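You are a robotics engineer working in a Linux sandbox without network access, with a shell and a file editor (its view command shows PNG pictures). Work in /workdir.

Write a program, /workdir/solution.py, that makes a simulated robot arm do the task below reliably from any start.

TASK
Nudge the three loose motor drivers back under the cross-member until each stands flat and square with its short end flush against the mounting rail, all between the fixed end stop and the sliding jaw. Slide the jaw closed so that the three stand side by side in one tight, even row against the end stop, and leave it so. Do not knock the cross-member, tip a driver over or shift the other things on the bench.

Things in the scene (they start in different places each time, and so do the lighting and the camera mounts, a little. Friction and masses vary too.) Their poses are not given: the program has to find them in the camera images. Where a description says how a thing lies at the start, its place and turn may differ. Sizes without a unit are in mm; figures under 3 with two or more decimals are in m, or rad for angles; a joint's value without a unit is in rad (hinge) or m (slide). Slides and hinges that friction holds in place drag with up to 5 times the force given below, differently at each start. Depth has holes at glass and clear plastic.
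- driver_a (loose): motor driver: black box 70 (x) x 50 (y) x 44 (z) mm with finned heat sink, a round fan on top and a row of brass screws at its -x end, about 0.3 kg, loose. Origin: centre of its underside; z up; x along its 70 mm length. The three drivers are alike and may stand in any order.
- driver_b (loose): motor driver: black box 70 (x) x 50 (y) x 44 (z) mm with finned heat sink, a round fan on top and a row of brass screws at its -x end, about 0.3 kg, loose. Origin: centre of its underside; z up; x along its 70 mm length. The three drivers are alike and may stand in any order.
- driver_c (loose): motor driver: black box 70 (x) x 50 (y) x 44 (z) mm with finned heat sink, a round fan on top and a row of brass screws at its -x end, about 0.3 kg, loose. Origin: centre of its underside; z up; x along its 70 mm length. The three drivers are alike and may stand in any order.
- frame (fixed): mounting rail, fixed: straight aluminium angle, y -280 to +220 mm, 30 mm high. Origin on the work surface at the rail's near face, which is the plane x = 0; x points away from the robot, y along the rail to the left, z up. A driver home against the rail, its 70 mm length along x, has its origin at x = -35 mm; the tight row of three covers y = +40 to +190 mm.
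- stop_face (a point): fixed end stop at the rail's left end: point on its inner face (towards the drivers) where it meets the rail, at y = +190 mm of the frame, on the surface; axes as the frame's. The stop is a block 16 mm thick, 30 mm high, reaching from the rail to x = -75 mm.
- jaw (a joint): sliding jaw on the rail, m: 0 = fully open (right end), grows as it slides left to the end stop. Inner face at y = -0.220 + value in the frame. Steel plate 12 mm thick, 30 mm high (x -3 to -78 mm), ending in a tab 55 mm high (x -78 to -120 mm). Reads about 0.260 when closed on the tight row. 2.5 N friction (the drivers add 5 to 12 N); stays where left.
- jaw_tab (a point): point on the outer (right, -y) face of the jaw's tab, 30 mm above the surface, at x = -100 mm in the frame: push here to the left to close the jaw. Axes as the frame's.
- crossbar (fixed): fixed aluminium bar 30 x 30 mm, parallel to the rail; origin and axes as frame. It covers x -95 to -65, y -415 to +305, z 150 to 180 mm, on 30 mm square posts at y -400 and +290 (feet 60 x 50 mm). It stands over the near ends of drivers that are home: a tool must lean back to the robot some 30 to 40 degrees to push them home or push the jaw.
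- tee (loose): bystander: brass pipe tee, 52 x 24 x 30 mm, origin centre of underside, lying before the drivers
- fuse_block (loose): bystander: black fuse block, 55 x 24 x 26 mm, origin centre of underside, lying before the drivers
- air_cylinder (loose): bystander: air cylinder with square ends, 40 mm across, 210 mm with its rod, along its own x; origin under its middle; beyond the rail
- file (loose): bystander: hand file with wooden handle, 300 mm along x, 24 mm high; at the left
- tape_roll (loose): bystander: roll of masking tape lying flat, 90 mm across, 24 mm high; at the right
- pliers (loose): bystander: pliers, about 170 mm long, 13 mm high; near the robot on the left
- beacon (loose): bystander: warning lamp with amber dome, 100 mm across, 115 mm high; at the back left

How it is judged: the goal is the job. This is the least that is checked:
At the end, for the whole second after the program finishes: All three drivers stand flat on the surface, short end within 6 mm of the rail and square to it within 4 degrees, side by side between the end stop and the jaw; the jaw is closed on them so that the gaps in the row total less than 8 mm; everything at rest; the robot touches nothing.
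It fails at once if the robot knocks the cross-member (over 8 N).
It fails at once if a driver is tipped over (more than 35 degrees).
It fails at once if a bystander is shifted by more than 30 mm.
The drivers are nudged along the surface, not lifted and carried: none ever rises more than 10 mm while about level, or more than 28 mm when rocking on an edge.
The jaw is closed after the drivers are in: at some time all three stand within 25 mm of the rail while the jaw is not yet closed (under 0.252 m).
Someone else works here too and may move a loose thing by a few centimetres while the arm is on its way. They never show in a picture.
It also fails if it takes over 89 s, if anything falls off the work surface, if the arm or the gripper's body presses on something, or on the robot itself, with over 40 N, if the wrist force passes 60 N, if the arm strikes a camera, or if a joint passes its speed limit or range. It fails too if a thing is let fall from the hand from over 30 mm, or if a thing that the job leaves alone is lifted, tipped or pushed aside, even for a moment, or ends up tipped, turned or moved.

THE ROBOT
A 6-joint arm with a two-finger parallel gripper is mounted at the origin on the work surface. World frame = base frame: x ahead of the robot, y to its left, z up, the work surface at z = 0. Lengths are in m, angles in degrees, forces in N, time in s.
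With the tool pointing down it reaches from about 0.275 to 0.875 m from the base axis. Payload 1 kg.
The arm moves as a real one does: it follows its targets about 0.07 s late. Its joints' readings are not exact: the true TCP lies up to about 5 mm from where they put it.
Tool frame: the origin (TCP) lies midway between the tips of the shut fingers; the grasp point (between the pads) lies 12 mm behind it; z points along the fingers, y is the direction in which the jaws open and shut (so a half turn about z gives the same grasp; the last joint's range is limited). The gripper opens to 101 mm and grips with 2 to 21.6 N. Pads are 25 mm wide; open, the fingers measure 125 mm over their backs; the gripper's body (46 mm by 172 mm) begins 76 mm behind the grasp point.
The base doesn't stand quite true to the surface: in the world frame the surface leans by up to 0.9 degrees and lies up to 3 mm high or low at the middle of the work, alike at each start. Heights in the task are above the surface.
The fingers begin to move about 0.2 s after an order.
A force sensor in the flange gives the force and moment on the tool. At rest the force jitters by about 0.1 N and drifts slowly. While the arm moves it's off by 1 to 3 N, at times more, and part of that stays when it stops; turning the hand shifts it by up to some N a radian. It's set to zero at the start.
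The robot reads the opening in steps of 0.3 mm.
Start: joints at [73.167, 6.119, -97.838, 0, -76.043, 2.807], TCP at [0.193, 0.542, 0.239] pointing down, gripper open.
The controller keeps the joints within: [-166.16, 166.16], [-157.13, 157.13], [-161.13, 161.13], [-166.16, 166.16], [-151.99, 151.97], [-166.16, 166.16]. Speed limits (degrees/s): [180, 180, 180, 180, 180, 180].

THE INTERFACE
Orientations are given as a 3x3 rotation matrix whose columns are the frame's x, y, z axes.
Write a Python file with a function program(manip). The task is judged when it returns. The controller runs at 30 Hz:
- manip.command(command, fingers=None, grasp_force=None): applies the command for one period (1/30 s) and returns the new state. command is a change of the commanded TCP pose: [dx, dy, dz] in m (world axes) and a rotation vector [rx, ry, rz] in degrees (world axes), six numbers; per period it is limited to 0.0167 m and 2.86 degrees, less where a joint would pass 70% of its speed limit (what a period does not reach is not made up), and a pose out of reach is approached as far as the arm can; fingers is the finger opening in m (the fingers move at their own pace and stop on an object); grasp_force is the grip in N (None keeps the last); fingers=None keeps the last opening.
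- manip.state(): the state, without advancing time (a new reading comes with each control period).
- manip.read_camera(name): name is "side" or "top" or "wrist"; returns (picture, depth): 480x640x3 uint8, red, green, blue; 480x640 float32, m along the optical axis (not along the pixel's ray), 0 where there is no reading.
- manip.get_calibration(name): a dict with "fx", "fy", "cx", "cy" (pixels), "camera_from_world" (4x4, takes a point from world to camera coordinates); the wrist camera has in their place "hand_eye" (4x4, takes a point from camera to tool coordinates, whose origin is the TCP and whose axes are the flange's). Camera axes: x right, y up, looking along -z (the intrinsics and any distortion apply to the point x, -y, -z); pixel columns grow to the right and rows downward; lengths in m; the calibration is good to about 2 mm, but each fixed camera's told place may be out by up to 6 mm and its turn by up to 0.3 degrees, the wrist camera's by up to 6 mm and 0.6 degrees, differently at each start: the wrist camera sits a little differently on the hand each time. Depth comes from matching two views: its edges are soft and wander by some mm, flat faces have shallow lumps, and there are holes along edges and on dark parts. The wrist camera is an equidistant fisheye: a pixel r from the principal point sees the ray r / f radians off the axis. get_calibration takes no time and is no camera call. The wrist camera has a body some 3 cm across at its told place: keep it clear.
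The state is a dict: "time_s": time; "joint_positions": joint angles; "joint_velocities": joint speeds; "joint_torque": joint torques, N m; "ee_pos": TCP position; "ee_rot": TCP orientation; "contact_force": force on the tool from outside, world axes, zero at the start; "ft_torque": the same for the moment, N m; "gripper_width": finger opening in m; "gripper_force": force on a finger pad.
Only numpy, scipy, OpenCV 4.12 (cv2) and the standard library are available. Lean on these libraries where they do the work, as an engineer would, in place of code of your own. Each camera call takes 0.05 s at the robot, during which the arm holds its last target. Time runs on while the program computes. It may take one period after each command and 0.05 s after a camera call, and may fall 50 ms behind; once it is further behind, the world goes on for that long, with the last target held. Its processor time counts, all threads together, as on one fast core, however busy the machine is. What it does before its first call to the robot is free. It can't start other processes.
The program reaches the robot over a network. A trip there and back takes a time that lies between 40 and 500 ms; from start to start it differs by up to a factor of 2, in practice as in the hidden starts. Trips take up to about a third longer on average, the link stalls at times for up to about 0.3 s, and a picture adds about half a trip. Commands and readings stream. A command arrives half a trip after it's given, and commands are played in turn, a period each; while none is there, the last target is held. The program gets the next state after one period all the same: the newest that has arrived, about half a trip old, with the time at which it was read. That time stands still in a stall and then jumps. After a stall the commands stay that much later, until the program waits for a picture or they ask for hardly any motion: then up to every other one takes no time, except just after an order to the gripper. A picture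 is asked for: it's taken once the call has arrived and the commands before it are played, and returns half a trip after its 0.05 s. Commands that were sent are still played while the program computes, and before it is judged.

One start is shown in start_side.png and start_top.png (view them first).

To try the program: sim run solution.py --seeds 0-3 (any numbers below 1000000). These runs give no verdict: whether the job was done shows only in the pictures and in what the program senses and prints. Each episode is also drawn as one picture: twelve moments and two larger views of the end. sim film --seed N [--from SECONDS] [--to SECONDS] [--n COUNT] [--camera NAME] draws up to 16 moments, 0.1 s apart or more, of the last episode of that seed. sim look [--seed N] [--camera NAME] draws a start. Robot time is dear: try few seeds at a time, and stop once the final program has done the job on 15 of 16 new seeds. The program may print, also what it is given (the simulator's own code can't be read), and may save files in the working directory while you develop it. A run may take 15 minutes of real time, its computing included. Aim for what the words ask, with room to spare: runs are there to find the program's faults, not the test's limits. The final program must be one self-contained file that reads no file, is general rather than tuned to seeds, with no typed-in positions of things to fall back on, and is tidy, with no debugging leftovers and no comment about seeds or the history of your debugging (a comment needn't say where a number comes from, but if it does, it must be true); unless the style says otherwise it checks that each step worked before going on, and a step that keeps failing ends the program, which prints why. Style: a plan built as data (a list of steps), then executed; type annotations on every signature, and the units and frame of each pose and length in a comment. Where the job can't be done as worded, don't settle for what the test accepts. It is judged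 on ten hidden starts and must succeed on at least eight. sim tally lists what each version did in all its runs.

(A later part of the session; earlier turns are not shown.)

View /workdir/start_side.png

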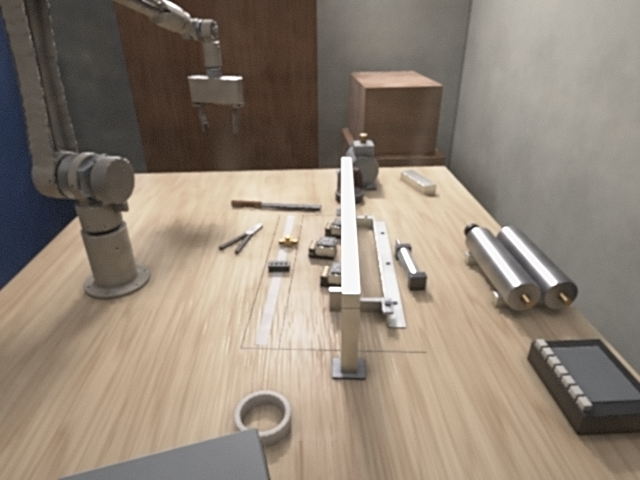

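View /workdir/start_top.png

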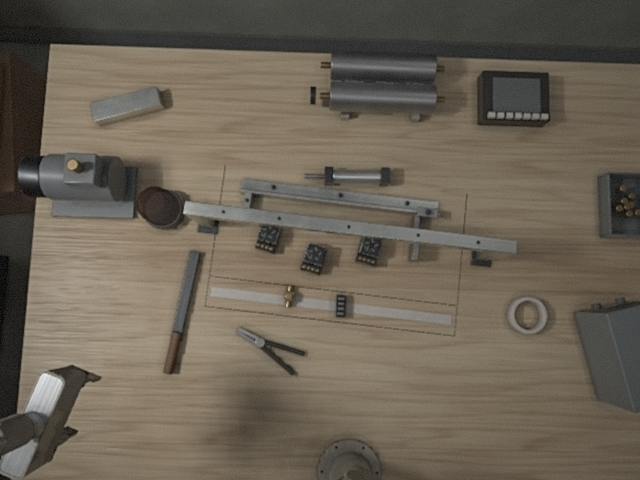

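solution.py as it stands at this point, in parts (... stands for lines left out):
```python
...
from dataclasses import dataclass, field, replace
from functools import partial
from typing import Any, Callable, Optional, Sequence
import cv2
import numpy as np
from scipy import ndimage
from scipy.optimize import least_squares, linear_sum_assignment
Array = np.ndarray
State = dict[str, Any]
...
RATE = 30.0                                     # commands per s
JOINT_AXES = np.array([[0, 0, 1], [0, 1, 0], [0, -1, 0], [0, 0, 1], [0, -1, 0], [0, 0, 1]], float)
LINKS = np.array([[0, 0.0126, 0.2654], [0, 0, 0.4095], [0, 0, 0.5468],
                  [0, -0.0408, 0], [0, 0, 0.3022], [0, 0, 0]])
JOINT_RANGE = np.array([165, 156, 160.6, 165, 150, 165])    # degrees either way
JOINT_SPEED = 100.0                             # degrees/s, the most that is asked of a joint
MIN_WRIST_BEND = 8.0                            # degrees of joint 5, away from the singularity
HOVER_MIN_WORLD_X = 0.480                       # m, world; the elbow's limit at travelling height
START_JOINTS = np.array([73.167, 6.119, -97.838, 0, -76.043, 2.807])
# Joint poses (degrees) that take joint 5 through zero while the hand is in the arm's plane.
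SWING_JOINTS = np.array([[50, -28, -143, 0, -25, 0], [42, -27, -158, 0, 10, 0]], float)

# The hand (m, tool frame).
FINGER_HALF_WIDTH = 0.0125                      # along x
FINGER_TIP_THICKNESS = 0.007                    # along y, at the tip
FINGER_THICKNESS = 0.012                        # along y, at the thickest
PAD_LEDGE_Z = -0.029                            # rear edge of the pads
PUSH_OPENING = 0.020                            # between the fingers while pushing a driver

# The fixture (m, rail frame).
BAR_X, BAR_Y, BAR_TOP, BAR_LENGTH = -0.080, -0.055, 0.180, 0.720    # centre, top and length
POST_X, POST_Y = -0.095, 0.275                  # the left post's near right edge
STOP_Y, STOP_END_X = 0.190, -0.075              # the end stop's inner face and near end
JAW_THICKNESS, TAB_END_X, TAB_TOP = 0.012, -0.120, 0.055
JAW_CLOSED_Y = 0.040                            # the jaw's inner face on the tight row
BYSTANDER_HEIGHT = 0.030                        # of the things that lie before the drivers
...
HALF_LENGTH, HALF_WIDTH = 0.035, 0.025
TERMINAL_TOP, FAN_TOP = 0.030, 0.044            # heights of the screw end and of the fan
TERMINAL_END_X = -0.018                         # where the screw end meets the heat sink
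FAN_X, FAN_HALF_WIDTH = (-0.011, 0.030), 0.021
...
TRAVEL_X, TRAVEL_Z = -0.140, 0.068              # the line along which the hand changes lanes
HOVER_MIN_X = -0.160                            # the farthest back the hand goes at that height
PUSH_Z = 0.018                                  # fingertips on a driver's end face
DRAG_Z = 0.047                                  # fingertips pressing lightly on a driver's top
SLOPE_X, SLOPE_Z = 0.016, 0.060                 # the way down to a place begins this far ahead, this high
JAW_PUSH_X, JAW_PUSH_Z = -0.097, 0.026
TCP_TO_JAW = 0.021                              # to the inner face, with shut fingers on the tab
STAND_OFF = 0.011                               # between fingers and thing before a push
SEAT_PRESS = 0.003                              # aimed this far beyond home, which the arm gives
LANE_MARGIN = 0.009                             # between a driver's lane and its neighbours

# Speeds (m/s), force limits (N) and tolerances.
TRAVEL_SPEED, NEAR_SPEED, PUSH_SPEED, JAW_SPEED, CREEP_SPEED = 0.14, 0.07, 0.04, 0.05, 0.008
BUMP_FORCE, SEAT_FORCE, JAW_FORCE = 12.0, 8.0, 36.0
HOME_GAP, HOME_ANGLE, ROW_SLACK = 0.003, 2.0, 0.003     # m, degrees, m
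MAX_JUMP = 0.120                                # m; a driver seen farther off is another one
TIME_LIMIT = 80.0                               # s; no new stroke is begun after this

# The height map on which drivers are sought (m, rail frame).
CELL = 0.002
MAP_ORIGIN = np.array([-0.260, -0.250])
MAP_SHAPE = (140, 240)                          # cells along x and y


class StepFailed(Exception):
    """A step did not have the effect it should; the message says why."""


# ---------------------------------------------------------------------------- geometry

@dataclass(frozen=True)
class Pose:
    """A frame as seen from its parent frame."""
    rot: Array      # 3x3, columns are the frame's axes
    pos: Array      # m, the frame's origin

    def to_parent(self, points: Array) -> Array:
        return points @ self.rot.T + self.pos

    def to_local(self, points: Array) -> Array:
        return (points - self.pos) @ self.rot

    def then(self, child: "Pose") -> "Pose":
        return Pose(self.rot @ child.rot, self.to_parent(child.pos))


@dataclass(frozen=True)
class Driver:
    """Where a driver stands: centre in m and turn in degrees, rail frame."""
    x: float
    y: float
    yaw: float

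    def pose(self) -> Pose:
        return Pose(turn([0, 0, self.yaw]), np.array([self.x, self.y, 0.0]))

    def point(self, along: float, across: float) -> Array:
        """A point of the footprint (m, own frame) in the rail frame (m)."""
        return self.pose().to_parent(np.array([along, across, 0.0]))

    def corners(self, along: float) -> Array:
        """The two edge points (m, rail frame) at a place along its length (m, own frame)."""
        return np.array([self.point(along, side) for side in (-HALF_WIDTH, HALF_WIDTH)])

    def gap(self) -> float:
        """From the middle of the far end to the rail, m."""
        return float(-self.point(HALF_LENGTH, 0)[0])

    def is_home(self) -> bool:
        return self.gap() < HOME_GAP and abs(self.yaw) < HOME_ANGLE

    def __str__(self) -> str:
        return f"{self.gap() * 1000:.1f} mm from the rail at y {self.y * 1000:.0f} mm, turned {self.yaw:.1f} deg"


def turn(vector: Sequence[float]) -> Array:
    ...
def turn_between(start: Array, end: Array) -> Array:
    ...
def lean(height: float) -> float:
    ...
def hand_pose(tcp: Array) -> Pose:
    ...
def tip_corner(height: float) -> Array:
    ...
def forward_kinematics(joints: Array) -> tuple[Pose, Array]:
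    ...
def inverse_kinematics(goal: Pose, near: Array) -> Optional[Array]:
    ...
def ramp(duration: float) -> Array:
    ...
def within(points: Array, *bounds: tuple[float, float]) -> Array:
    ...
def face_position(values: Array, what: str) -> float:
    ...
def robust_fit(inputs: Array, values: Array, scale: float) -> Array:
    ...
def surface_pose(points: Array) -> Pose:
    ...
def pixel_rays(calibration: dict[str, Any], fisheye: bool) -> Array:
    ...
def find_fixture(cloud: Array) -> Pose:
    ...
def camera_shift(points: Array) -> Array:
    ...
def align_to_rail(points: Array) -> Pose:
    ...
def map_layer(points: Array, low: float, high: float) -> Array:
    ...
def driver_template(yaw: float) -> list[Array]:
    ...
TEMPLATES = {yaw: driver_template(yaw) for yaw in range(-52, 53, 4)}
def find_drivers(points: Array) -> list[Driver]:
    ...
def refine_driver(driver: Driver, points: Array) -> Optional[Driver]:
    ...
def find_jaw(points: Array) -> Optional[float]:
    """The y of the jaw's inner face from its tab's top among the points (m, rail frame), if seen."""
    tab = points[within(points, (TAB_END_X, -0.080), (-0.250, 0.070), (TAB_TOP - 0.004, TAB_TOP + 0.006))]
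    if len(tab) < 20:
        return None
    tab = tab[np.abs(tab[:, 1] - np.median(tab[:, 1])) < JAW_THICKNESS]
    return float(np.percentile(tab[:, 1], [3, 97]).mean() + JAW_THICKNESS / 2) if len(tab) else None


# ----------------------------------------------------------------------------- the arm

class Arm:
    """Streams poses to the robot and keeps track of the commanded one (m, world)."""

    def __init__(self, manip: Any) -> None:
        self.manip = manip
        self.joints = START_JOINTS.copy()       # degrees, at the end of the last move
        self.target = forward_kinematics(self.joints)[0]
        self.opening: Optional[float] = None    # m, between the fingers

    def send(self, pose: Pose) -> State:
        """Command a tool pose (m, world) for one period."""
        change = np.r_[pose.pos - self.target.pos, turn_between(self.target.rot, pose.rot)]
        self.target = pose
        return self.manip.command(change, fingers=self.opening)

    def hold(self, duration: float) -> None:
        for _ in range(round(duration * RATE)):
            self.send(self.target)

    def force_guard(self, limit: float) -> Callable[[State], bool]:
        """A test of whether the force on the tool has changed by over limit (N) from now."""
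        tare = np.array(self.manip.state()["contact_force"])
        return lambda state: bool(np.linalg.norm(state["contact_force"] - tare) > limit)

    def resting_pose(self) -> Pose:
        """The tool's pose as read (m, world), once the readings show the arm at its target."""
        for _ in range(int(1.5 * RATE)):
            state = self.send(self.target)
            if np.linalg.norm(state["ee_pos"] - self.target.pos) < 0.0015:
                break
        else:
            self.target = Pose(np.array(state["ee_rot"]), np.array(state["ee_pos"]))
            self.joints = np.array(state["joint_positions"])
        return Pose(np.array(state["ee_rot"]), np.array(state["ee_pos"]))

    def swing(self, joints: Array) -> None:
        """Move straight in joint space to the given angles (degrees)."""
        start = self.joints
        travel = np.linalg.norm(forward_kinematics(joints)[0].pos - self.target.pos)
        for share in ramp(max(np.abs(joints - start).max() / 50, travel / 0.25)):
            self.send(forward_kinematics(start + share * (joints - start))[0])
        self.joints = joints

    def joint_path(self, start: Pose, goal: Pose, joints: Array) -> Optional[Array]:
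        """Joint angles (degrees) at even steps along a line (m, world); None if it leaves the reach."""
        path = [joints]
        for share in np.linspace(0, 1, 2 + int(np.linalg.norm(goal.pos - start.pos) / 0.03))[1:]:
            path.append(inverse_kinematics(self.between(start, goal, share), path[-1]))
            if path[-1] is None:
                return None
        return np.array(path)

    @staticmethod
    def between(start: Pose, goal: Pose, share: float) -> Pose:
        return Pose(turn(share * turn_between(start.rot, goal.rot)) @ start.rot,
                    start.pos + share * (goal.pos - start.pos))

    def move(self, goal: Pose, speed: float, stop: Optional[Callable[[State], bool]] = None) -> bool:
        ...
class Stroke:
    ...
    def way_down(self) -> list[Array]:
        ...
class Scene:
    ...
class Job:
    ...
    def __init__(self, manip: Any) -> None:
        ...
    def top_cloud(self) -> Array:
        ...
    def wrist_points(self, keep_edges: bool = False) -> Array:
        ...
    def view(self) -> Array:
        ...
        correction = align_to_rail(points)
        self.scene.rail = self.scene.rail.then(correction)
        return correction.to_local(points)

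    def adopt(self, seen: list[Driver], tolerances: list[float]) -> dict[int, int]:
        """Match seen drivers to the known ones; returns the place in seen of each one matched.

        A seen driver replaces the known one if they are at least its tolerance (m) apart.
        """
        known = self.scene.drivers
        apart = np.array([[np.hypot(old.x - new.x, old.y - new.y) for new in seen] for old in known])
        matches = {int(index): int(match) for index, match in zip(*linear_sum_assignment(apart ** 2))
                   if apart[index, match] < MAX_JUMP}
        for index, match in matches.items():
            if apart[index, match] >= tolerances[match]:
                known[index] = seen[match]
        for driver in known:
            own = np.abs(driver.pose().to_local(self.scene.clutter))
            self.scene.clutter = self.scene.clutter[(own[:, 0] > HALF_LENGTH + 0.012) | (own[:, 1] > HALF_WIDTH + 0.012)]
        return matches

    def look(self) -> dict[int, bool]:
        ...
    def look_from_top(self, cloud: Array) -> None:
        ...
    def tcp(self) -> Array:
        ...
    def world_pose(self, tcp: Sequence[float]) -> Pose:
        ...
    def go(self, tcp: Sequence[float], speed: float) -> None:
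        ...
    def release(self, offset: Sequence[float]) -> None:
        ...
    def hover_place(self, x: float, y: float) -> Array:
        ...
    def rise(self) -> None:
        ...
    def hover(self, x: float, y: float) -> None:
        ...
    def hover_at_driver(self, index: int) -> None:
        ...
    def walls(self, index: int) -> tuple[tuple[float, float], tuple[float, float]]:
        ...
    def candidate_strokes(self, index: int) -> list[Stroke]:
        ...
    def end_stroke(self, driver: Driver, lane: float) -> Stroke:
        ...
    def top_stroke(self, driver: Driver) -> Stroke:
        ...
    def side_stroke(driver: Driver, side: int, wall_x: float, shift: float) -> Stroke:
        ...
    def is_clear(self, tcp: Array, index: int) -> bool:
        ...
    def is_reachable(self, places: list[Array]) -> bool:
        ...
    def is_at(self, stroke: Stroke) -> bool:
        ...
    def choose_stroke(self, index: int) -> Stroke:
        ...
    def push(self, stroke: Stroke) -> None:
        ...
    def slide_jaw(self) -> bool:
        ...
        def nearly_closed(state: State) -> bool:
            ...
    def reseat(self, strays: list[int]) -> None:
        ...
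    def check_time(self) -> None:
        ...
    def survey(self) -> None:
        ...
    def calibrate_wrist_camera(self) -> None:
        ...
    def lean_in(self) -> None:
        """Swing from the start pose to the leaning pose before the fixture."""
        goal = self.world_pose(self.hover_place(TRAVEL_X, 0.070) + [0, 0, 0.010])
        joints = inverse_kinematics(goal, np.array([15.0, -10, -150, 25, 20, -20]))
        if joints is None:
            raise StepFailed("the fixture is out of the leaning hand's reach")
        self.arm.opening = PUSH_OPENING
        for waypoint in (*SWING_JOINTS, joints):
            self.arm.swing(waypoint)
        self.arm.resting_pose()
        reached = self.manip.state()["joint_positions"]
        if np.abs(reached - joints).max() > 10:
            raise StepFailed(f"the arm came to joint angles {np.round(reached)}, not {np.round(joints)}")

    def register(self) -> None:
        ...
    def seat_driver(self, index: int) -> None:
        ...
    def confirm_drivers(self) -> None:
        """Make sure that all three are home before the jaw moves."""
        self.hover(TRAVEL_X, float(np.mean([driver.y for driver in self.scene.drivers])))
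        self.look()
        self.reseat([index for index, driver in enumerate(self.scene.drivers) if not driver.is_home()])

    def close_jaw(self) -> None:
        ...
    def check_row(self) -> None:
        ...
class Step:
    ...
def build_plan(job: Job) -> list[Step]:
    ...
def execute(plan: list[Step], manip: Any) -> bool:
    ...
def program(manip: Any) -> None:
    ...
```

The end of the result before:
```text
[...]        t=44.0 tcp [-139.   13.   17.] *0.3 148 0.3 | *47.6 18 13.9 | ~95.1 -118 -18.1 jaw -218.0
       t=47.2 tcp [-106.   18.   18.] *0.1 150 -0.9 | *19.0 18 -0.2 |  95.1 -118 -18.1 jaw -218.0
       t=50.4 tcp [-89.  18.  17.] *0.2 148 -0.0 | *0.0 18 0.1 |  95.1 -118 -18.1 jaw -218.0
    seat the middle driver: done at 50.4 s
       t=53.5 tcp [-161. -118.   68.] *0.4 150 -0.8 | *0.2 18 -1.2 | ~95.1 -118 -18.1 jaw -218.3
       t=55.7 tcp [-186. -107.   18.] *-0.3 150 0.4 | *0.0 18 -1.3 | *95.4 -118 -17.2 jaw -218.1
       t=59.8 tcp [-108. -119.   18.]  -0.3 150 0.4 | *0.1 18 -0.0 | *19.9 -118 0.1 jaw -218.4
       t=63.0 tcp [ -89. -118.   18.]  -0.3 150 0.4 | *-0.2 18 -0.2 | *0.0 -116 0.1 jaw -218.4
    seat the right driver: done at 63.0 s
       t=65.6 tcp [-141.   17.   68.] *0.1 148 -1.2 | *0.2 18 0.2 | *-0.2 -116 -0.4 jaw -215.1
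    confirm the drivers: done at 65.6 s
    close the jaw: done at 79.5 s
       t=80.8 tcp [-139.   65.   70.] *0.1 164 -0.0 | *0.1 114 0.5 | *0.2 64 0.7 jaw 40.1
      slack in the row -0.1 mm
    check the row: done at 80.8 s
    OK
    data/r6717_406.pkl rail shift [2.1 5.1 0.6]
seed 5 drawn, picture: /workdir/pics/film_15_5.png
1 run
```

```bash
cd /workdir; cat > ed3.py <<'E'
s=open('solution.py').read()
def rep(a,b):
    global s
    assert s.count(a)==1,(s.count(a),a); s=s.replace(a,b)
rep('''    def is_home(self) -> bool:
        return self.gap() < HOME_GAP and abs(self.yaw) < HOME_ANGLE
''','''    def is_home(self, leeway: float = 1.0) -> bool:
        """Whether it is flush and square, within the tolerances times leeway."""
        return self.gap() < leeway * HOME_GAP and abs(self.yaw) < leeway * HOME_ANGLE
''')
rep('''        self.reseat([index for index, driver in enumerate(self.scene.drivers) if not driver.is_home()])
''','''        self.reseat([index for index, driver in enumerate(self.scene.drivers) if not driver.is_home(leeway=1.5)])
''')
rep('TIME_LIMIT = 80.0','TIME_LIMIT = 78.0')
rep('''            self.scene.clutter = self.scene.clutter[(own[:, 0] > HALF_LENGTH + 0.012) | (own[:, 1] > HALF_WIDTH + 0.012)]
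''','''            off_driver = (own[:, 0] > HALF_LENGTH + 0.012) | (own[:, 1] > HALF_WIDTH + 0.012)
            self.scene.clutter = self.scene.clutter[off_driver]
''')
rep('''        A seen driver replaces the known one if they are at least its tolerance (m) apart.
''','''        A seen driver replaces the known one if they are at least its tolerance (m) apart.
        Points on a driver are then struck from the bystanders'.
''')
rep('''        return (f"{self.gap() * 1000:.1f}''','') if False else None
rep('''        return f"{self.gap() * 1000:.1f} mm from the rail at y {self.y * 1000:.0f} mm, turned {self.yaw:.1f} deg"''','''        return (f"{self.gap() * 1000:.1f} mm from the rail at y {self.y * 1000:.0f} mm, "
                f"turned {self.yaw:.1f} degrees")''')
rep('''    def to_parent(self, points: Array) -> Array:
''','''    def to_parent(self, points: Array) -> Array:
        """Points (m) of this frame in the parent frame."""
''')
rep('''    def to_local(self, points: Array) -> Array:
''','''    def to_local(self, points: Array) -> Array:
        """Points (m) of the parent frame in this frame."""
''')
rep('''    def then(self, child: "Pose") -> "Pose":
''','''    def then(self, child: "Pose") -> "Pose":
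        """A pose given in this frame, as seen from the parent frame."""
''')
rep('''    def pose(self) -> Pose:
''','''    def pose(self) -> Pose:
        """Its own frame in the rail frame, m."""
''')
rep('''share: float) -> Pose:
''','''share: float) -> Pose:
        """The pose a share of the way from one to another (m, world)."""
''')
rep('''    def hold(self, duration: float) -> None:
''','''    def hold(self, duration: float) -> None:
        """Keep the target for a time (s)."""
''')
rep('''        """The tool's pose as read (m, world), once the readings show the arm at its target."""
''','''        """The tool's pose as read (m, world), once the readings show the arm at its target.

        If they never do, the place where the arm has come to rest is taken as the target.
        """
''')
rep('''        goal = self.world_pose(self.hover_place(TRAVEL_X, 0.070) + [0, 0, 0.010])
        joints = inverse_kinematics(goal, np.array([15.0, -10, -150, 25, 20, -20]))
''','''        goal = self.world_pose(self.hover_place(TRAVEL_X, STOP_Y - 0.120) + [0, 0, 0.010])
        joints = inverse_kinematics(goal, LEANING_JOINTS)
''')
rep('''
# The hand (m''','''LEANING_JOINTS = np.array([15, -10, -150, 25, 20, -20], float)      # first guess for a leaning pose

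# The hand (m''')
open('solution.py','w').write(s)
E
python3 ed3.py; awk 'length>120{print FILENAME": "FNR}' solution.py; sed -n '1,85p;345,900p' solution.py
```

```text
"""Nudge three motor drivers home against the rail, then close the sliding jaw on them.

The hand leans back towards the robot, so that it and its camera stay clear of the
cross-member, and pushes with two fingertips, which turns a driver square as it goes.
The top camera finds the fixture and the bystanders; the wrist camera, corrected on the
fingers, measures everything the fingers touch.

Lengths are in m, angles in degrees, forces in N and times in s. Three frames are used:
  world: the robot's base frame.
  rail:  origin on the surface at the rail's near face; x away from the robot, y left, z up.
  tool:  origin at the TCP; z along the fingers, y along their travel, x to the camera's side.
"""
from dataclasses import dataclass, field, replace
from functools import partial
from typing import Any, Callable, Optional, Sequence

import cv2
import numpy as np
from scipy import ndimage
from scipy.optimize import least_squares, linear_sum_assignment

Array = np.ndarray
State = dict[str, Any]

# The arm. Each link is the offset (m) that follows a joint, in that joint's own frame.
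RATE = 30.0                                     # commands per s
JOINT_AXES = np.array([[0, 0, 1], [0, 1, 0], [0, -1, 0], [0, 0, 1], [0, -1, 0], [0, 0, 1]], float)
LINKS = np.array([[0, 0.0126, 0.2654], [0, 0, 0.4095], [0, 0, 0.5468],
                  [0, -0.0408, 0], [0, 0, 0.3022], [0, 0, 0]])
JOINT_RANGE = np.array([165, 156, 160.6, 165, 150, 165])    # degrees either way
JOINT_SPEED = 100.0                             # degrees/s, the most that is asked of a joint
MIN_WRIST_BEND = 8.0                            # degrees of joint 5, away from the singularity
HOVER_MIN_WORLD_X = 0.480                       # m, world; the elbow's limit at travelling height
START_JOINTS = np.array([73.167, 6.119, -97.838, 0, -76.043, 2.807])
# Joint poses (degrees) that take joint 5 through zero while the hand is in the arm's plane.
SWING_JOINTS = np.array([[50, -28, -143, 0, -25, 0], [42, -27, -158, 0, 10, 0]], float)
LEANING_JOINTS = np.array([15, -10, -150, 25, 20, -20], float)      # first guess for a leaning pose

# The hand (m, tool frame).
FINGER_HALF_WIDTH = 0.0125                      # along x
FINGER_TIP_THICKNESS = 0.007                    # along y, at the tip
FINGER_THICKNESS = 0.012                        # along y, at the thickest
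PAD_LEDGE_Z = -0.029                            # rear edge of the pads
PUSH_OPENING = 0.020                            # between the fingers while pushing a driver

# The fixture (m, rail frame).
BAR_X, BAR_Y, BAR_TOP, BAR_LENGTH = -0.080, -0.055, 0.180, 0.720    # centre, top and length
POST_X, POST_Y = -0.095, 0.275                  # the left post's near right edge
STOP_Y, STOP_END_X = 0.190, -0.075              # the end stop's inner face and near end
JAW_THICKNESS, TAB_END_X, TAB_TOP = 0.012, -0.120, 0.055
JAW_CLOSED_Y = 0.040                            # the jaw's inner face on the tight row
BYSTANDER_HEIGHT = 0.030                        # of the things that lie before the drivers

# A driver (m, its own frame).
HALF_LENGTH, HALF_WIDTH = 0.035, 0.025
TERMINAL_TOP, FAN_TOP = 0.030, 0.044            # heights of the screw end and of the fan
TERMINAL_END_X = -0.018                         # where the screw end meets the heat sink
FAN_X, FAN_HALF_WIDTH = (-0.011, 0.030), 0.021

# TCP places (m, rail frame).
TRAVEL_X, TRAVEL_Z = -0.140, 0.068              # the line along which the hand changes lanes
HOVER_MIN_X = -0.160                            # the farthest back the hand goes at that height
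PUSH_Z = 0.018                                  # fingertips on a driver's end face
DRAG_Z = 0.047                                  # fingertips pressing lightly on a driver's top
SLOPE_X, SLOPE_Z = 0.016, 0.060                 # the way down to a place begins this far ahead, this high
JAW_PUSH_X, JAW_PUSH_Z = -0.097, 0.026
TCP_TO_JAW = 0.021                              # to the inner face, with shut fingers on the tab
STAND_OFF = 0.011                               # between fingers and thing before a push
SEAT_PRESS = 0.003                              # aimed this far beyond home, which the arm gives
LANE_MARGIN = 0.009                             # between a driver's lane and its neighbours

# Speeds (m/s), force limits (N) and tolerances.
TRAVEL_SPEED, NEAR_SPEED, PUSH_SPEED, JAW_SPEED, CREEP_SPEED = 0.14, 0.07, 0.04, 0.05, 0.008
BUMP_FORCE, SEAT_FORCE, JAW_FORCE = 12.0, 8.0, 36.0
HOME_GAP, HOME_ANGLE, ROW_SLACK = 0.003, 2.0, 0.003     # m, degrees, m
MAX_JUMP = 0.120                                # m; a driver seen farther off is another one
TIME_LIMIT = 78.0                               # s; no new stroke is begun after this

# The height map on which drivers are sought (m, rail frame).
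CELL = 0.002
MAP_ORIGIN = np.array([-0.260, -0.250])
MAP_SHAPE = (140, 240)                          # cells along x and y


class StepFailed(Exception):
    """The y of the jaw's inner face from its tab's top among the points (m, rail frame), if seen."""
    tab = points[within(points, (TAB_END_X, -0.080), (-0.250, 0.070), (TAB_TOP - 0.004, TAB_TOP + 0.006))]
    if len(tab) < 20:
        return None
    tab = tab[np.abs(tab[:, 1] - np.median(tab[:, 1])) < JAW_THICKNESS]
    return float(np.percentile(tab[:, 1], [3, 97]).mean() + JAW_THICKNESS / 2) if len(tab) else None


# ----------------------------------------------------------------------------- the arm

class Arm:
    """Streams poses to the robot and keeps track of the commanded one (m, world)."""

    def __init__(self, manip: Any) -> None:
        self.manip = manip
        self.joints = START_JOINTS.copy()       # degrees, at the end of the last move
        self.target = forward_kinematics(self.joints)[0]
        self.opening: Optional[float] = None    # m, between the fingers

    def send(self, pose: Pose) -> State:
        """Command a tool pose (m, world) for one period."""
        change = np.r_[pose.pos - self.target.pos, turn_between(self.target.rot, pose.rot)]
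        self.target = pose
        return self.manip.command(change, fingers=self.opening)

    def hold(self, duration: float) -> None:
        """Keep the target for a time (s)."""
        for _ in range(round(duration * RATE)):
            self.send(self.target)

    def force_guard(self, limit: float) -> Callable[[State], bool]:
        """A test of whether the force on the tool has changed by over limit (N) from now."""
        tare = np.array(self.manip.state()["contact_force"])
        return lambda state: bool(np.linalg.norm(state["contact_force"] - tare) > limit)

    def resting_pose(self) -> Pose:
        """The tool's pose as read (m, world), once the readings show the arm at its target.

        If they never do, the place where the arm has come to rest is taken as the target.
        """
        for _ in range(int(1.5 * RATE)):
            state = self.send(self.target)
            if np.linalg.norm(state["ee_pos"] - self.target.pos) < 0.0015:
                break
        else:
            self.target = Pose(np.array(state["ee_rot"]), np.array(state["ee_pos"]))
            self.joints = np.array(state["joint_positions"])
        return Pose(np.array(state["ee_rot"]), np.array(state["ee_pos"]))

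    def swing(self, joints: Array) -> None:
        """Move straight in joint space to the given angles (degrees)."""
        start = self.joints
        travel = np.linalg.norm(forward_kinematics(joints)[0].pos - self.target.pos)
        for share in ramp(max(np.abs(joints - start).max() / 50, travel / 0.25)):
            self.send(forward_kinematics(start + share * (joints - start))[0])
        self.joints = joints

    def joint_path(self, start: Pose, goal: Pose, joints: Array) -> Optional[Array]:
        """Joint angles (degrees) at even steps along a line (m, world); None if it leaves the reach."""
        path = [joints]
        for share in np.linspace(0, 1, 2 + int(np.linalg.norm(goal.pos - start.pos) / 0.03))[1:]:
            path.append(inverse_kinematics(self.between(start, goal, share), path[-1]))
            if path[-1] is None:
                return None
        return np.array(path)

    @staticmethod
    def between(start: Pose, goal: Pose, share: float) -> Pose:
        """The pose a share of the way from one to another (m, world)."""
        return Pose(turn(share * turn_between(start.rot, goal.rot)) @ start.rot,
                    start.pos + share * (goal.pos - start.pos))

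    def move(self, goal: Pose, speed: float, stop: Optional[Callable[[State], bool]] = None) -> bool:
        """Move in a line to a pose (m, world) at a speed (m/s); False if stop cut the move short."""
        start = self.target
        path = self.joint_path(start, goal, self.joints)
        if path is None:
            raise StepFailed(f"{goal.pos.round(3)} m is out of the leaning hand's reach")
        joint_time = np.abs(np.diff(path, axis=0)).max() * (len(path) - 1) / JOINT_SPEED
        for share in ramp(max(np.linalg.norm(goal.pos - start.pos) / speed, joint_time)):
            state = self.send(self.between(start, goal, share))
            self.joints = path[round(share * (len(path) - 1))]
            if stop and stop(state):
                return False
        return True


# ----------------------------------------------------------------------------- the job

@dataclass
class Stroke:
    """One push: TCP places and offsets in m, rail frame."""
    start: Array                        # clear of the driver, reached from above
    path: list[Array]                   # pushed through in turn
    leave: Array                        # the offset that takes the fingers off the driver
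    seat: Optional[Array] = None        # after the path, crept towards until the rail is felt
    keeps_view: bool = True             # whether the wrist camera sees the driver from its end

    def way_down(self) -> list[Array]:
        """The places that lead from travelling height to the start."""
        x, y, z = self.start
        return [np.array([x + SLOPE_X, y, SLOPE_Z]), self.start] if z < SLOPE_Z else [self.start]


@dataclass
class Scene:
    """What is known of the bench; all but the two frames in m, rail frame."""
    top_rail: Pose                      # the rail frame in the world, as the top camera sees it
    rail: Pose                          # the same, as the arm and its wrist camera find it
    drivers: list[Driver]               # left to right
    jaw_y: float                        # the jaw's inner face
    clutter: Array = field(default_factory=lambda: np.empty((0, 3)))    # points on bystanders


class Job:
    """The steps of the task. Each checks its result and raises StepFailed if it is wrong."""

    def __init__(self, manip: Any) -> None:
        self.manip = manip
        self.arm = Arm(manip)
        top, wrist = manip.get_calibration("top"), manip.get_calibration("wrist")
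        mount = np.linalg.inv(top["camera_from_world"])
        self.top_camera = Pose(mount[:3, :3], mount[:3, 3])                 # m, world
        mount = np.array(wrist["hand_eye"])
        self.wrist_camera = Pose(mount[:3, :3], mount[:3, 3])               # m, tool frame
        self.top_rays, self.wrist_rays = pixel_rays(top, False), pixel_rays(wrist, True)
        self.top_calibration = top
        self.scene: Scene

    # Seeing.

    def top_cloud(self) -> Array:
        """The top camera's points by pixel (m, world); NaN where it has no reading."""
        depth = cv2.medianBlur(self.manip.read_camera("top")[1], 3)
        return self.top_camera.to_parent(self.top_rays * np.where(depth > 0, depth, np.nan)[..., None])

    def wrist_points(self, keep_edges: bool = False) -> Array:
        """The wrist camera's points (m, tool frame), by default without those smeared across edges."""
        depth = self.manip.read_camera("wrist")[1]
        good = (depth > 0) & (depth < 0.45)
        if not keep_edges:
            good &= cv2.morphologyEx(depth, cv2.MORPH_GRADIENT, np.ones((3, 3))) < 0.035 * depth
        return self.wrist_camera.to_parent(self.wrist_rays[good] * depth[good, None])

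    def view(self) -> Array:
        """Align the rail frame to a wrist picture and return its points (m, rail frame)."""
        self.arm.hold(0.2)
        points = self.wrist_points()
        tool = self.arm.resting_pose()
        points = points[(points[:, 2] > 0.003) | (np.abs(points[:, 0]) > 0.028)]     # not the hand
        points = self.scene.rail.to_local(tool.to_parent(points))
        correction = align_to_rail(points)
        self.scene.rail = self.scene.rail.then(correction)
        return correction.to_local(points)

    def adopt(self, seen: list[Driver], tolerances: list[float]) -> dict[int, int]:
        """Match seen drivers to the known ones; returns the place in seen of each one matched.

        A seen driver replaces the known one if they are at least its tolerance (m) apart.
        Points on a driver are then struck from the bystanders'.
        """
        known = self.scene.drivers
        apart = np.array([[np.hypot(old.x - new.x, old.y - new.y) for new in seen] for old in known])
        matches = {int(index): int(match) for index, match in zip(*linear_sum_assignment(apart ** 2))
                   if apart[index, match] < MAX_JUMP}
        for index, match in matches.items():
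            if apart[index, match] >= tolerances[match]:
                known[index] = seen[match]
        for driver in known:
            own = np.abs(driver.pose().to_local(self.scene.clutter))
            off_driver = (own[:, 0] > HALF_LENGTH + 0.012) | (own[:, 1] > HALF_WIDTH + 0.012)
            self.scene.clutter = self.scene.clutter[off_driver]
        return matches

    def look(self) -> dict[int, bool]:
        """Update drivers and jaw from the wrist camera; tells of each driver seen if it was measured finely."""
        points = self.view()
        jaw_y = find_jaw(points)
        if jaw_y is not None:
            self.scene.jaw_y = jaw_y
        rough = find_drivers(points)
        fine = [refine_driver(driver, points) for driver in rough]
        matches = self.adopt([better or driver for better, driver in zip(fine, rough)],
                             [0.0 if better else 3 * CELL for better in fine])
        return {index: fine[match] is not None for index, match in matches.items()}

    def look_from_top(self, cloud: Array) -> None:
        """Update bystanders and moved drivers from a top cloud (m, world), except where they are hidden."""
        scene, calibration = self.scene, self.top_calibration
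        cloud = scene.top_rail.to_local(cloud)
        hidden = ndimage.binary_dilation(cloud[..., 2] > TAB_TOP, iterations=5)
        x, y, z = self.top_camera.to_local(scene.top_rail.to_parent(scene.clutter)).T
        rows = (calibration["cy"] + calibration["fy"] * y / z).astype(int)
        columns = (calibration["cx"] - calibration["fx"] * x / z).astype(int)
        points = cloud[~hidden & np.isfinite(cloud[..., 2])]
< truncated lines 281-337 >
..., other.y - HALF_WIDTH)
        return right, left

    def candidate_strokes(self, index: int) -> list[Stroke]:
        """The pushes that would bring a driver nearer home, the best first."""
        driver = self.scene.drivers[index]
        right, left = self.walls(index)
        low, high = right[1] + HALF_WIDTH + LANE_MARGIN, left[1] - HALF_WIDTH - LANE_MARGIN
        lane = float(np.clip(driver.y, low, high)) if driver.gap() > 0.020 and low < high else driver.y
        far = driver.corners(HALF_LENGTH)
        for side, corner, (wall_x, wall_y) in ((-1, far[0], right), (1, far[1], left)):
            overlap = side * (corner[1] - wall_y) + 0.004
            if overlap > 0 and corner[0] < wall_x + 0.004:
                return [self.side_stroke(driver, side, wall_x, overlap + LANE_MARGIN)]
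        return [self.end_stroke(driver, lane)] + ([self.top_stroke(driver)] if driver.gap() > 0.060 else [])

    def end_stroke(self, driver: Driver, lane: float) -> Stroke:
        """Push the end face: draw it into the lane (y in m, rail frame), then go straight on."""
        face = driver.point(-HALF_LENGTH, 0)
        lead = tip_corner(PUSH_Z)[0]
        skew = abs(np.sin(np.radians(driver.yaw)))
        beside_tab = self.scene.jaw_y + PUSH_OPENING / 2 + FINGER_THICKNESS + 0.005
        y = max(face[1], beside_tab) if face[0] > TAB_END_X else face[1]
        touch = np.array([face[0] - lead - skew * (PUSH_OPENING / 2 + FINGER_TIP_THICKNESS), y, PUSH_Z])
        start = touch - [STAND_OFF, 0, 0]
        home_x = -2 * HALF_LENGTH - lead
        room = -driver.corners(HALF_LENGTH)[:, 0].max()
        if room > 0.025 and (abs(driver.yaw) > 5 or abs(lane - y) > 0.004):
            run = room - 0.010
            shift = np.clip(lane - y, -0.4 * run, 0.4 * run)
            bend = touch + [min(run, max(2.5 * abs(shift), 0.010)), shift, 0]
            return Stroke(start, [touch, bend, touch + [run, shift, 0]], np.array([-STAND_OFF, 0, 0]))
        seat = np.array([home_x + SEAT_PRESS, y + np.clip(driver.y - face[1], -0.004, 0.004), PUSH_Z])
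        return Stroke(start, [touch + [room - 0.004, 0, 0]], np.array([-STAND_OFF - SEAT_PRESS, 0, 0]), seat)

    def top_stroke(self, driver: Driver) -> Stroke:
        """Slide a driver forward by its top, where the fingers cannot get behind it."""
        x = max(driver.x, self.hover_place(driver.x, driver.y)[0])
        press = np.array([x, driver.y, DRAG_Z])
        return Stroke(np.array([x, driver.y, TRAVEL_Z]), [press, press + [0.040, 0, 0]],
                      np.array([0, 0, TRAVEL_Z - DRAG_Z]), keeps_view=False)

    @staticmethod
    def side_stroke(driver: Driver, side: int, wall_x: float, shift: float) -> Stroke:
        """Push a driver's left (+1) or right (-1) side by shift, short of a wall's end (m, rail frame)."""
        x = min(driver.x + 0.018, wall_x - tip_corner(PUSH_Z)[0] - 0.008)
        widest = max(side * driver.point(along, side * HALF_WIDTH)[1] for along in (-HALF_LENGTH, HALF_LENGTH))
        middle = side * driver.point(0, side * HALF_WIDTH)[1]
        hand = PUSH_OPENING / 2 + FINGER_THICKNESS
        return Stroke(np.array([x, side * (widest + hand + 0.007), PUSH_Z]),
                      [np.array([x, side * (middle + hand - shift), PUSH_Z])],
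                      np.array([0, side * STAND_OFF, 0]), keeps_view=False)

    def is_clear(self, tcp: Array, index: int) -> bool:
        """Whether the fingers at a place miss the bystanders, jaw, left post and all drivers but one."""
        scene = self.scene
        outline = np.array([[along, across, FAN_TOP] for along in np.linspace(-HALF_LENGTH, HALF_LENGTH, 8)
                            for across in np.linspace(-HALF_WIDTH, HALF_WIDTH, 6)])
        tab = np.array([[x, scene.jaw_y - back, TAB_TOP] for x in np.linspace(TAB_END_X, 0, 13)
                        for back in (0, JAW_THICKNESS)])
        clutter = np.column_stack([scene.clutter[:, :2], np.maximum(scene.clutter[:, 2], BYSTANDER_HEIGHT)])
        others = [other.pose().to_parent(outline) for number, other in enumerate(scene.drivers) if number != index]
        tops = np.vstack([clutter, tab, [POST_X, POST_Y, BAR_TOP], *others]) - tcp
        lead, _, drop = tip_corner(tcp[2])
        beside = np.abs(tops[:, 1]) < PUSH_OPENING / 2 + FINGER_THICKNESS + 0.004
        underside = -drop + np.maximum(0, -lead - 0.003 - tops[:, 0]) / np.tan(np.radians(lean(tcp[2])))
        return not np.any(beside & (tops[:, 0] < lead + 0.003) & (tops[:, 2] > underside - 0.003))

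    def is_reachable(self, places: list[Array]) -> bool:
        """Whether the leaning hand can go from where it is through the places in turn."""
        pose, joints = self.arm.target, self.arm.joints
        for goal in map(self.world_pose, places):
            path = self.arm.joint_path(pose, goal, joints)
            if path is None:
                return False
            pose, joints = goal, path[-1]
        return True

    def is_at(self, stroke: Stroke) -> bool:
        """Whether the fingers are near enough to a stroke's start to go there directly."""
        ahead, aside, above = stroke.start - self.tcp()
        return bool(-STAND_OFF < ahead < 0.020 and abs(aside) < 0.012 and abs(above) < 0.005)

    def choose_stroke(self, index: int) -> Stroke:
        """The best push whose start the fingers can reach without touching anything."""
        for stroke in self.candidate_strokes(index):
            approach = [] if self.is_at(stroke) else [self.hover_place(*stroke.start[:2]), *stroke.way_down()]
            if self.is_clear(stroke.start, index) and self.is_reachable([*approach, stroke.start]):
                return stroke
        raise StepFailed(f"no room or no reach to push the driver {self.scene.drivers[index]}")

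    def push(self, stroke: Stroke) -> None:
        """Carry out a stroke from near its start and draw back a little."""
        if np.linalg.norm((stroke.start - self.tcp())[1:]) > 0.002:
            self.go(stroke.start, NEAR_SPEED)
        seated = self.arm.force_guard(SEAT_FORCE)
        for place in stroke.path:
            self.go(place, PUSH_SPEED)
        if stroke.seat is not None:
            self.arm.move(self.world_pose(stroke.seat), CREEP_SPEED, seated)
            self.arm.hold(0.1)
        self.release(stroke.leave)

    def slide_jaw(self) -> bool:
        """From beside the tab, push it until the row is squeezed; False if it jams before that.

        The arm gives way under the load, so the end is judged by its readings, not its target.
        """
        closed = np.array([JAW_PUSH_X, JAW_CLOSED_Y - TCP_TO_JAW, JAW_PUSH_Z])
        jammed = self.arm.force_guard(JAW_FORCE)

        def nearly_closed(state: State) -> bool:
            return self.scene.rail.to_local(state["ee_pos"])[1] > closed[1] - ROW_SLACK

        self.arm.move(self.world_pose(closed), JAW_SPEED, jammed)
        self.arm.move(self.world_pose(self.tcp() + [0, 0.025, 0]), CREEP_SPEED,
                      lambda state: jammed(state) or nearly_closed(state))
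        self.arm.move(self.world_pose(self.tcp() + [0, 2 * ROW_SLACK, 0]), CREEP_SPEED, jammed)
        self.arm.hold(0.2)
        reached = self.scene.rail.to_local(self.manip.state()["ee_pos"])[1]
        self.scene.jaw_y = min(reached + TCP_TO_JAW, JAW_CLOSED_Y)
        self.release([0, reached - self.tcp()[1] - STAND_OFF, 0])
        return self.scene.jaw_y > JAW_CLOSED_Y - 2 * ROW_SLACK

    def reseat(self, strays: list[int]) -> None:
        """Seat the given drivers, the one farthest from the rail first."""
        for index in sorted(strays, key=lambda number: -self.scene.drivers[number].gap()):
            self.seat_driver(index)

    def check_time(self) -> None:
        if self.manip.state()["time_s"] > TIME_LIMIT:
            raise StepFailed("time has run out")

    # The steps.

    def survey(self) -> None:
        """Find the fixture, drivers, jaw and bystanders from above."""
        cloud = self.top_cloud()
        rail = find_fixture(cloud)
        points = rail.to_local(cloud[np.isfinite(cloud[..., 2])])
        drivers = find_drivers(points)
        if len(drivers) != 3:
            raise StepFailed(f"found {len(drivers)} drivers, not 3")
        tab = points[within(points, (TAB_END_X, TAB_END_X + 0.025), (-0.260, drivers[-1].y - HALF_WIDTH - 0.010),
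                            (0.035, TAB_TOP + 0.010))]
        if len(tab) < 8:
            raise StepFailed("cannot see the jaw")
        self.scene = Scene(rail, rail, drivers, float(np.median(tab[:, 1])) + JAW_THICKNESS / 2)
        self.look_from_top(cloud)

    def calibrate_wrist_camera(self) -> None:
        """Correct the wrist camera's told place by where it sees the fingers."""
        shift = camera_shift(self.wrist_points(keep_edges=True))
        if np.linalg.norm(shift) > 0.014:
            raise StepFailed(f"the fingers appear {shift.round(4)} m from their place")
        self.wrist_camera = Pose(self.wrist_camera.rot, self.wrist_camera.pos + shift)

    def lean_in(self) -> None:
        """Swing from the start pose to the leaning pose before the fixture."""
        goal = self.world_pose(self.hover_place(TRAVEL_X, STOP_Y - 0.120) + [0, 0, 0.010])
        joints = inverse_kinematics(goal, LEANING_JOINTS)
        if joints is None:
            raise StepFailed("the fixture is out of the leaning hand's reach")
        self.arm.opening = PUSH_OPENING
        for waypoint in (*SWING_JOINTS, joints):
            self.arm.swing(waypoint)
        self.arm.resting_pose()
        reached = self.manip.state()["joint_positions"]
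        if np.abs(reached - joints).max() > 10:
            raise StepFailed(f"the arm came to joint angles {np.round(reached)}, not {np.round(joints)}")

    def register(self) -> None:
        """Fix the rail frame for the arm from a close view of the surface, rail and end stop."""
        points = self.view()
        face = points[within(points, (STOP_END_X + 0.005, -0.008), (STOP_Y - 0.022, STOP_Y + 0.022), (0.005, 0.025))]
        shift = face_position(face[:, 1], "the end stop") - STOP_Y
        self.scene.rail = self.scene.rail.then(Pose(np.eye(3), np.array([0, shift, 0])))

    def seat_driver(self, index: int) -> None:
        """Look and push in turn until a driver is seen flush and square at the rail."""
        self.rise()
        self.arm.opening = PUSH_OPENING
        self.look_from_top(self.top_cloud())
        self.hover_at_driver(index)
        for _ in range(8):
            seen = self.look()
            driver = self.scene.drivers[index]
            if seen.get(index) and driver.is_home():
                return
            self.check_time()
            if index not in seen:
                self.hover(TRAVEL_X, driver.y - np.copysign(0.120, driver.y))     # out of the top camera's way
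                raise StepFailed("lost sight of the driver")
            stroke = self.choose_stroke(index)
            if not self.is_at(stroke):
                if self.tcp()[2] < SLOPE_Z or abs(stroke.start[1] - self.tcp()[1]) > 0.015:
                    self.hover(*stroke.start[:2])
                for place in stroke.way_down():
                    self.go(place, NEAR_SPEED)
                if stroke.keeps_view:
                    continue        # measure once more, from close behind it
            self.push(stroke)
            if not stroke.keeps_view:
                self.hover_at_driver(index)
        raise StepFailed(f"the driver is still {self.scene.drivers[index]}")

    def confirm_drivers(self) -> None:
        """Make sure that all three are home before the jaw moves."""
        self.hover(TRAVEL_X, float(np.mean([driver.y for driver in self.scene.drivers])))
        self.look()
        self.reseat([index for index, driver in enumerate(self.scene.drivers) if not driver.is_home(leeway=1.5)])

    def close_jaw(self) -> None:
        """Push the jaw's tab to the left until the row is tight."""
        scene = self.scene
        self.check_time()
        self.rise()
        self.arm.opening = 0.0
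        self.hover(TRAVEL_X, scene.jaw_y - TCP_TO_JAW - 0.020)
        jaw_y = find_jaw(self.view())
        if jaw_y is None:
            raise StepFailed("cannot see the jaw's tab")
        self.go([JAW_PUSH_X, jaw_y - TCP_TO_JAW - STAND_OFF - 0.003, JAW_PUSH_Z], NEAR_SPEED)
        closed = self.slide_jaw()
        self.rise()
        scene.drivers = [replace(driver, y=max(driver.y, scene.jaw_y + (5 - 2 * index) * HALF_WIDTH))
                         for index, driver in enumerate(scene.drivers)]
        if not closed:
            short = JAW_CLOSED_Y - scene.jaw_y
            self.confirm_drivers()
            raise StepFailed(f"the jaw stuck {short * 1000:.0f} mm short")

    def check_row(self) -> None:
        """Measure the finished row; mend it if need be, and fail so that it is measured again."""
        scene = self.scene
        self.hover(TRAVEL_X, JAW_CLOSED_Y + HALF_WIDTH)
        measured = sum(self.look().values())
        slack = JAW_CLOSED_Y - scene.jaw_y
        for driver in scene.drivers:
            print(f"  driver {driver}")
        print(f"  slack in the row {slack * 1000:.1f} mm")
        if measured < 3:
            raise StepFailed("cannot measure all three drivers")
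        strays = [index for index, driver in enumerate(scene.drivers) if not driver.is_home()]
        self.reseat(strays)
        if slack > ROW_SLACK:
            self.close_jaw()
        if strays or slack > ROW_SLACK:
            raise StepFailed("the row was not tight and even")


@dataclass(frozen=True)
class Step:
    name: str
    action: Callable[[], None]
    tries: int


def build_plan(job: Job) -> list[Step]:
    return [
        Step("survey the bench", job.survey, 3),
        Step("calibrate the wrist camera", job.calibrate_wrist_camera, 3),
        Step("lean in", job.lean_in, 1),
        Step("register the fixture", job.register, 3),
        *[Step(f"seat the {place} driver", partial(job.seat_driver, index), 3)
          for index, place in enumerate(("left", "middle", "right"))],
        Step("confirm the drivers", job.confirm_drivers, 2),
        Step("close the jaw", job.close_jaw, 2),
        Step("check the row", job.check_row, 4),
    ]


def execute(plan: list[Step], manip: Any) -> bool:
    """Run the steps in turn; a step that fails all its tries ends the run."""
    for step in plan:
        for attempt in range(1, step.tries + 1):
            try:
                step.action()
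            except StepFailed as failure:
                print(f"{step.name}: try {attempt} of {step.tries} failed: {failure}")
            else:
                print(f"{step.name}: done at {manip.state()['time_s']:.1f} s")
                break
        else:
            print(f"stopped: could not {step.name}")
            return False
    return True


def program(manip: Any) -> None:
    job = Job(manip)
    if execute(build_plan(job), manip):
        print("the row is closed")
    job.arm.hold(0.3)
```

```bash
cd /workdir; cat > ed4.py <<'E'
s=open('solution.py').read()
def rep(a,b):
    global s
    assert s.count(a)==1,(s.count(a),a); s=s.replace(a,b)
rep('''says why."""
''','''says why."""


class OutOfTime(Exception):
    """Too little time is left to begin another stroke."""
''')
rep('raise StepFailed("time has run out")','raise OutOfTime')
rep('''failed: {failure}")
''','''failed: {failure}")
            except OutOfTime:
                print(f"stopped: no time left to {step.name}")
                return False
''')
rep('''        for share in ramp(max(np.abs(joints - start).max() / 50, travel / 0.25)):''','''        for share in ramp(max(np.abs(joints - start).max() / SWING_JOINT_SPEED, travel / SWING_SPEED)):''')
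rep('''LEANING_JOINTS =''','''SWING_JOINT_SPEED, SWING_SPEED = 50.0, 0.25     # degrees/s and m/s
LEANING_JOINTS =''')
rep("# aimed this far beyond home, which the arm gives","# how far past home the fingers aim; the arm yields")
open('solution.py','w').write(s)
E
python3 ed4.py; sim run solution.py --seeds 100-103 | grep -v 'done at'
```

```text
seed 100: ran (52.72 s, 1.86 s of it while the program computed)
  peaks (forces smoothed over 0.04 s; joint_speed as a share of its limit): {'wrist_N': 21.11, 'joint_speed': 0.39}
  printed:
      driver 0.3 mm from the rail at y 162 mm, turned 0.7 degrees
      driver 0.3 mm from the rail at y 114 mm, turned -0.7 degrees
      driver 0.3 mm from the rail at y 64 mm, turned -0.1 degrees
      slack in the row -0.1 mm
    the row is closed
seed 101: ran (54.47 s, 1.87 s of it while the program computed)
  peaks (forces smoothed over 0.04 s; joint_speed as a share of its limit): {'wrist_N': 19.2, 'joint_speed': 0.41}
  printed:
      driver -0.6 mm from the rail at y 164 mm, turned 0.3 degrees
      driver -0.2 mm from the rail at y 114 mm, turned -0.2 degrees
      driver -0.2 mm from the rail at y 66 mm, turned 0.2 degrees
      slack in the row -1.0 mm
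    the row is closed
seed 102: ran (57.98 s, 2.18 s of it while the program computed)
  peaks (forces smoothed over 0.04 s; joint_speed as a share of its limit): {'wrist_N': 17.87, 'joint_speed': 0.41}
  printed:
      driver -0.1 mm from the rail at y 164 mm, turned 0.9 degrees
      driver -0.2 mm from the rail at y 114 mm, turned -0.3 degrees
      driver -0.0 mm from the rail at y 66 mm, turned 0.2 degrees
      slack in the row -1.1 mm
    the row is closed
seed 103: ran (60.23 s, 1.96 s of it while the program computed)
  peaks (forces smoothed over 0.04 s; joint_speed as a share of its limit): {'wrist_N': 21.72, 'joint_speed': 0.44}
  printed:
      driver -0.4 mm from the rail at y 164 mm, turned -0.2 degrees
      driver -0.3 mm from the rail at y 114 mm, turned -0.9 degrees
      driver -0.4 mm from the rail at y 66 mm, turned 0.8 degrees
      slack in the row -1.6 mm
    the row is closed
seed 100 drawn, picture: /workdir/pics/film_19_100.png
seed 101 drawn, picture: /workdir/pics/film_19_101.png
seed 102 drawn, picture: /workdir/pics/film_19_102.png
seed 103 drawn, picture: /workdir/pics/film_19_103.png
4 run
```

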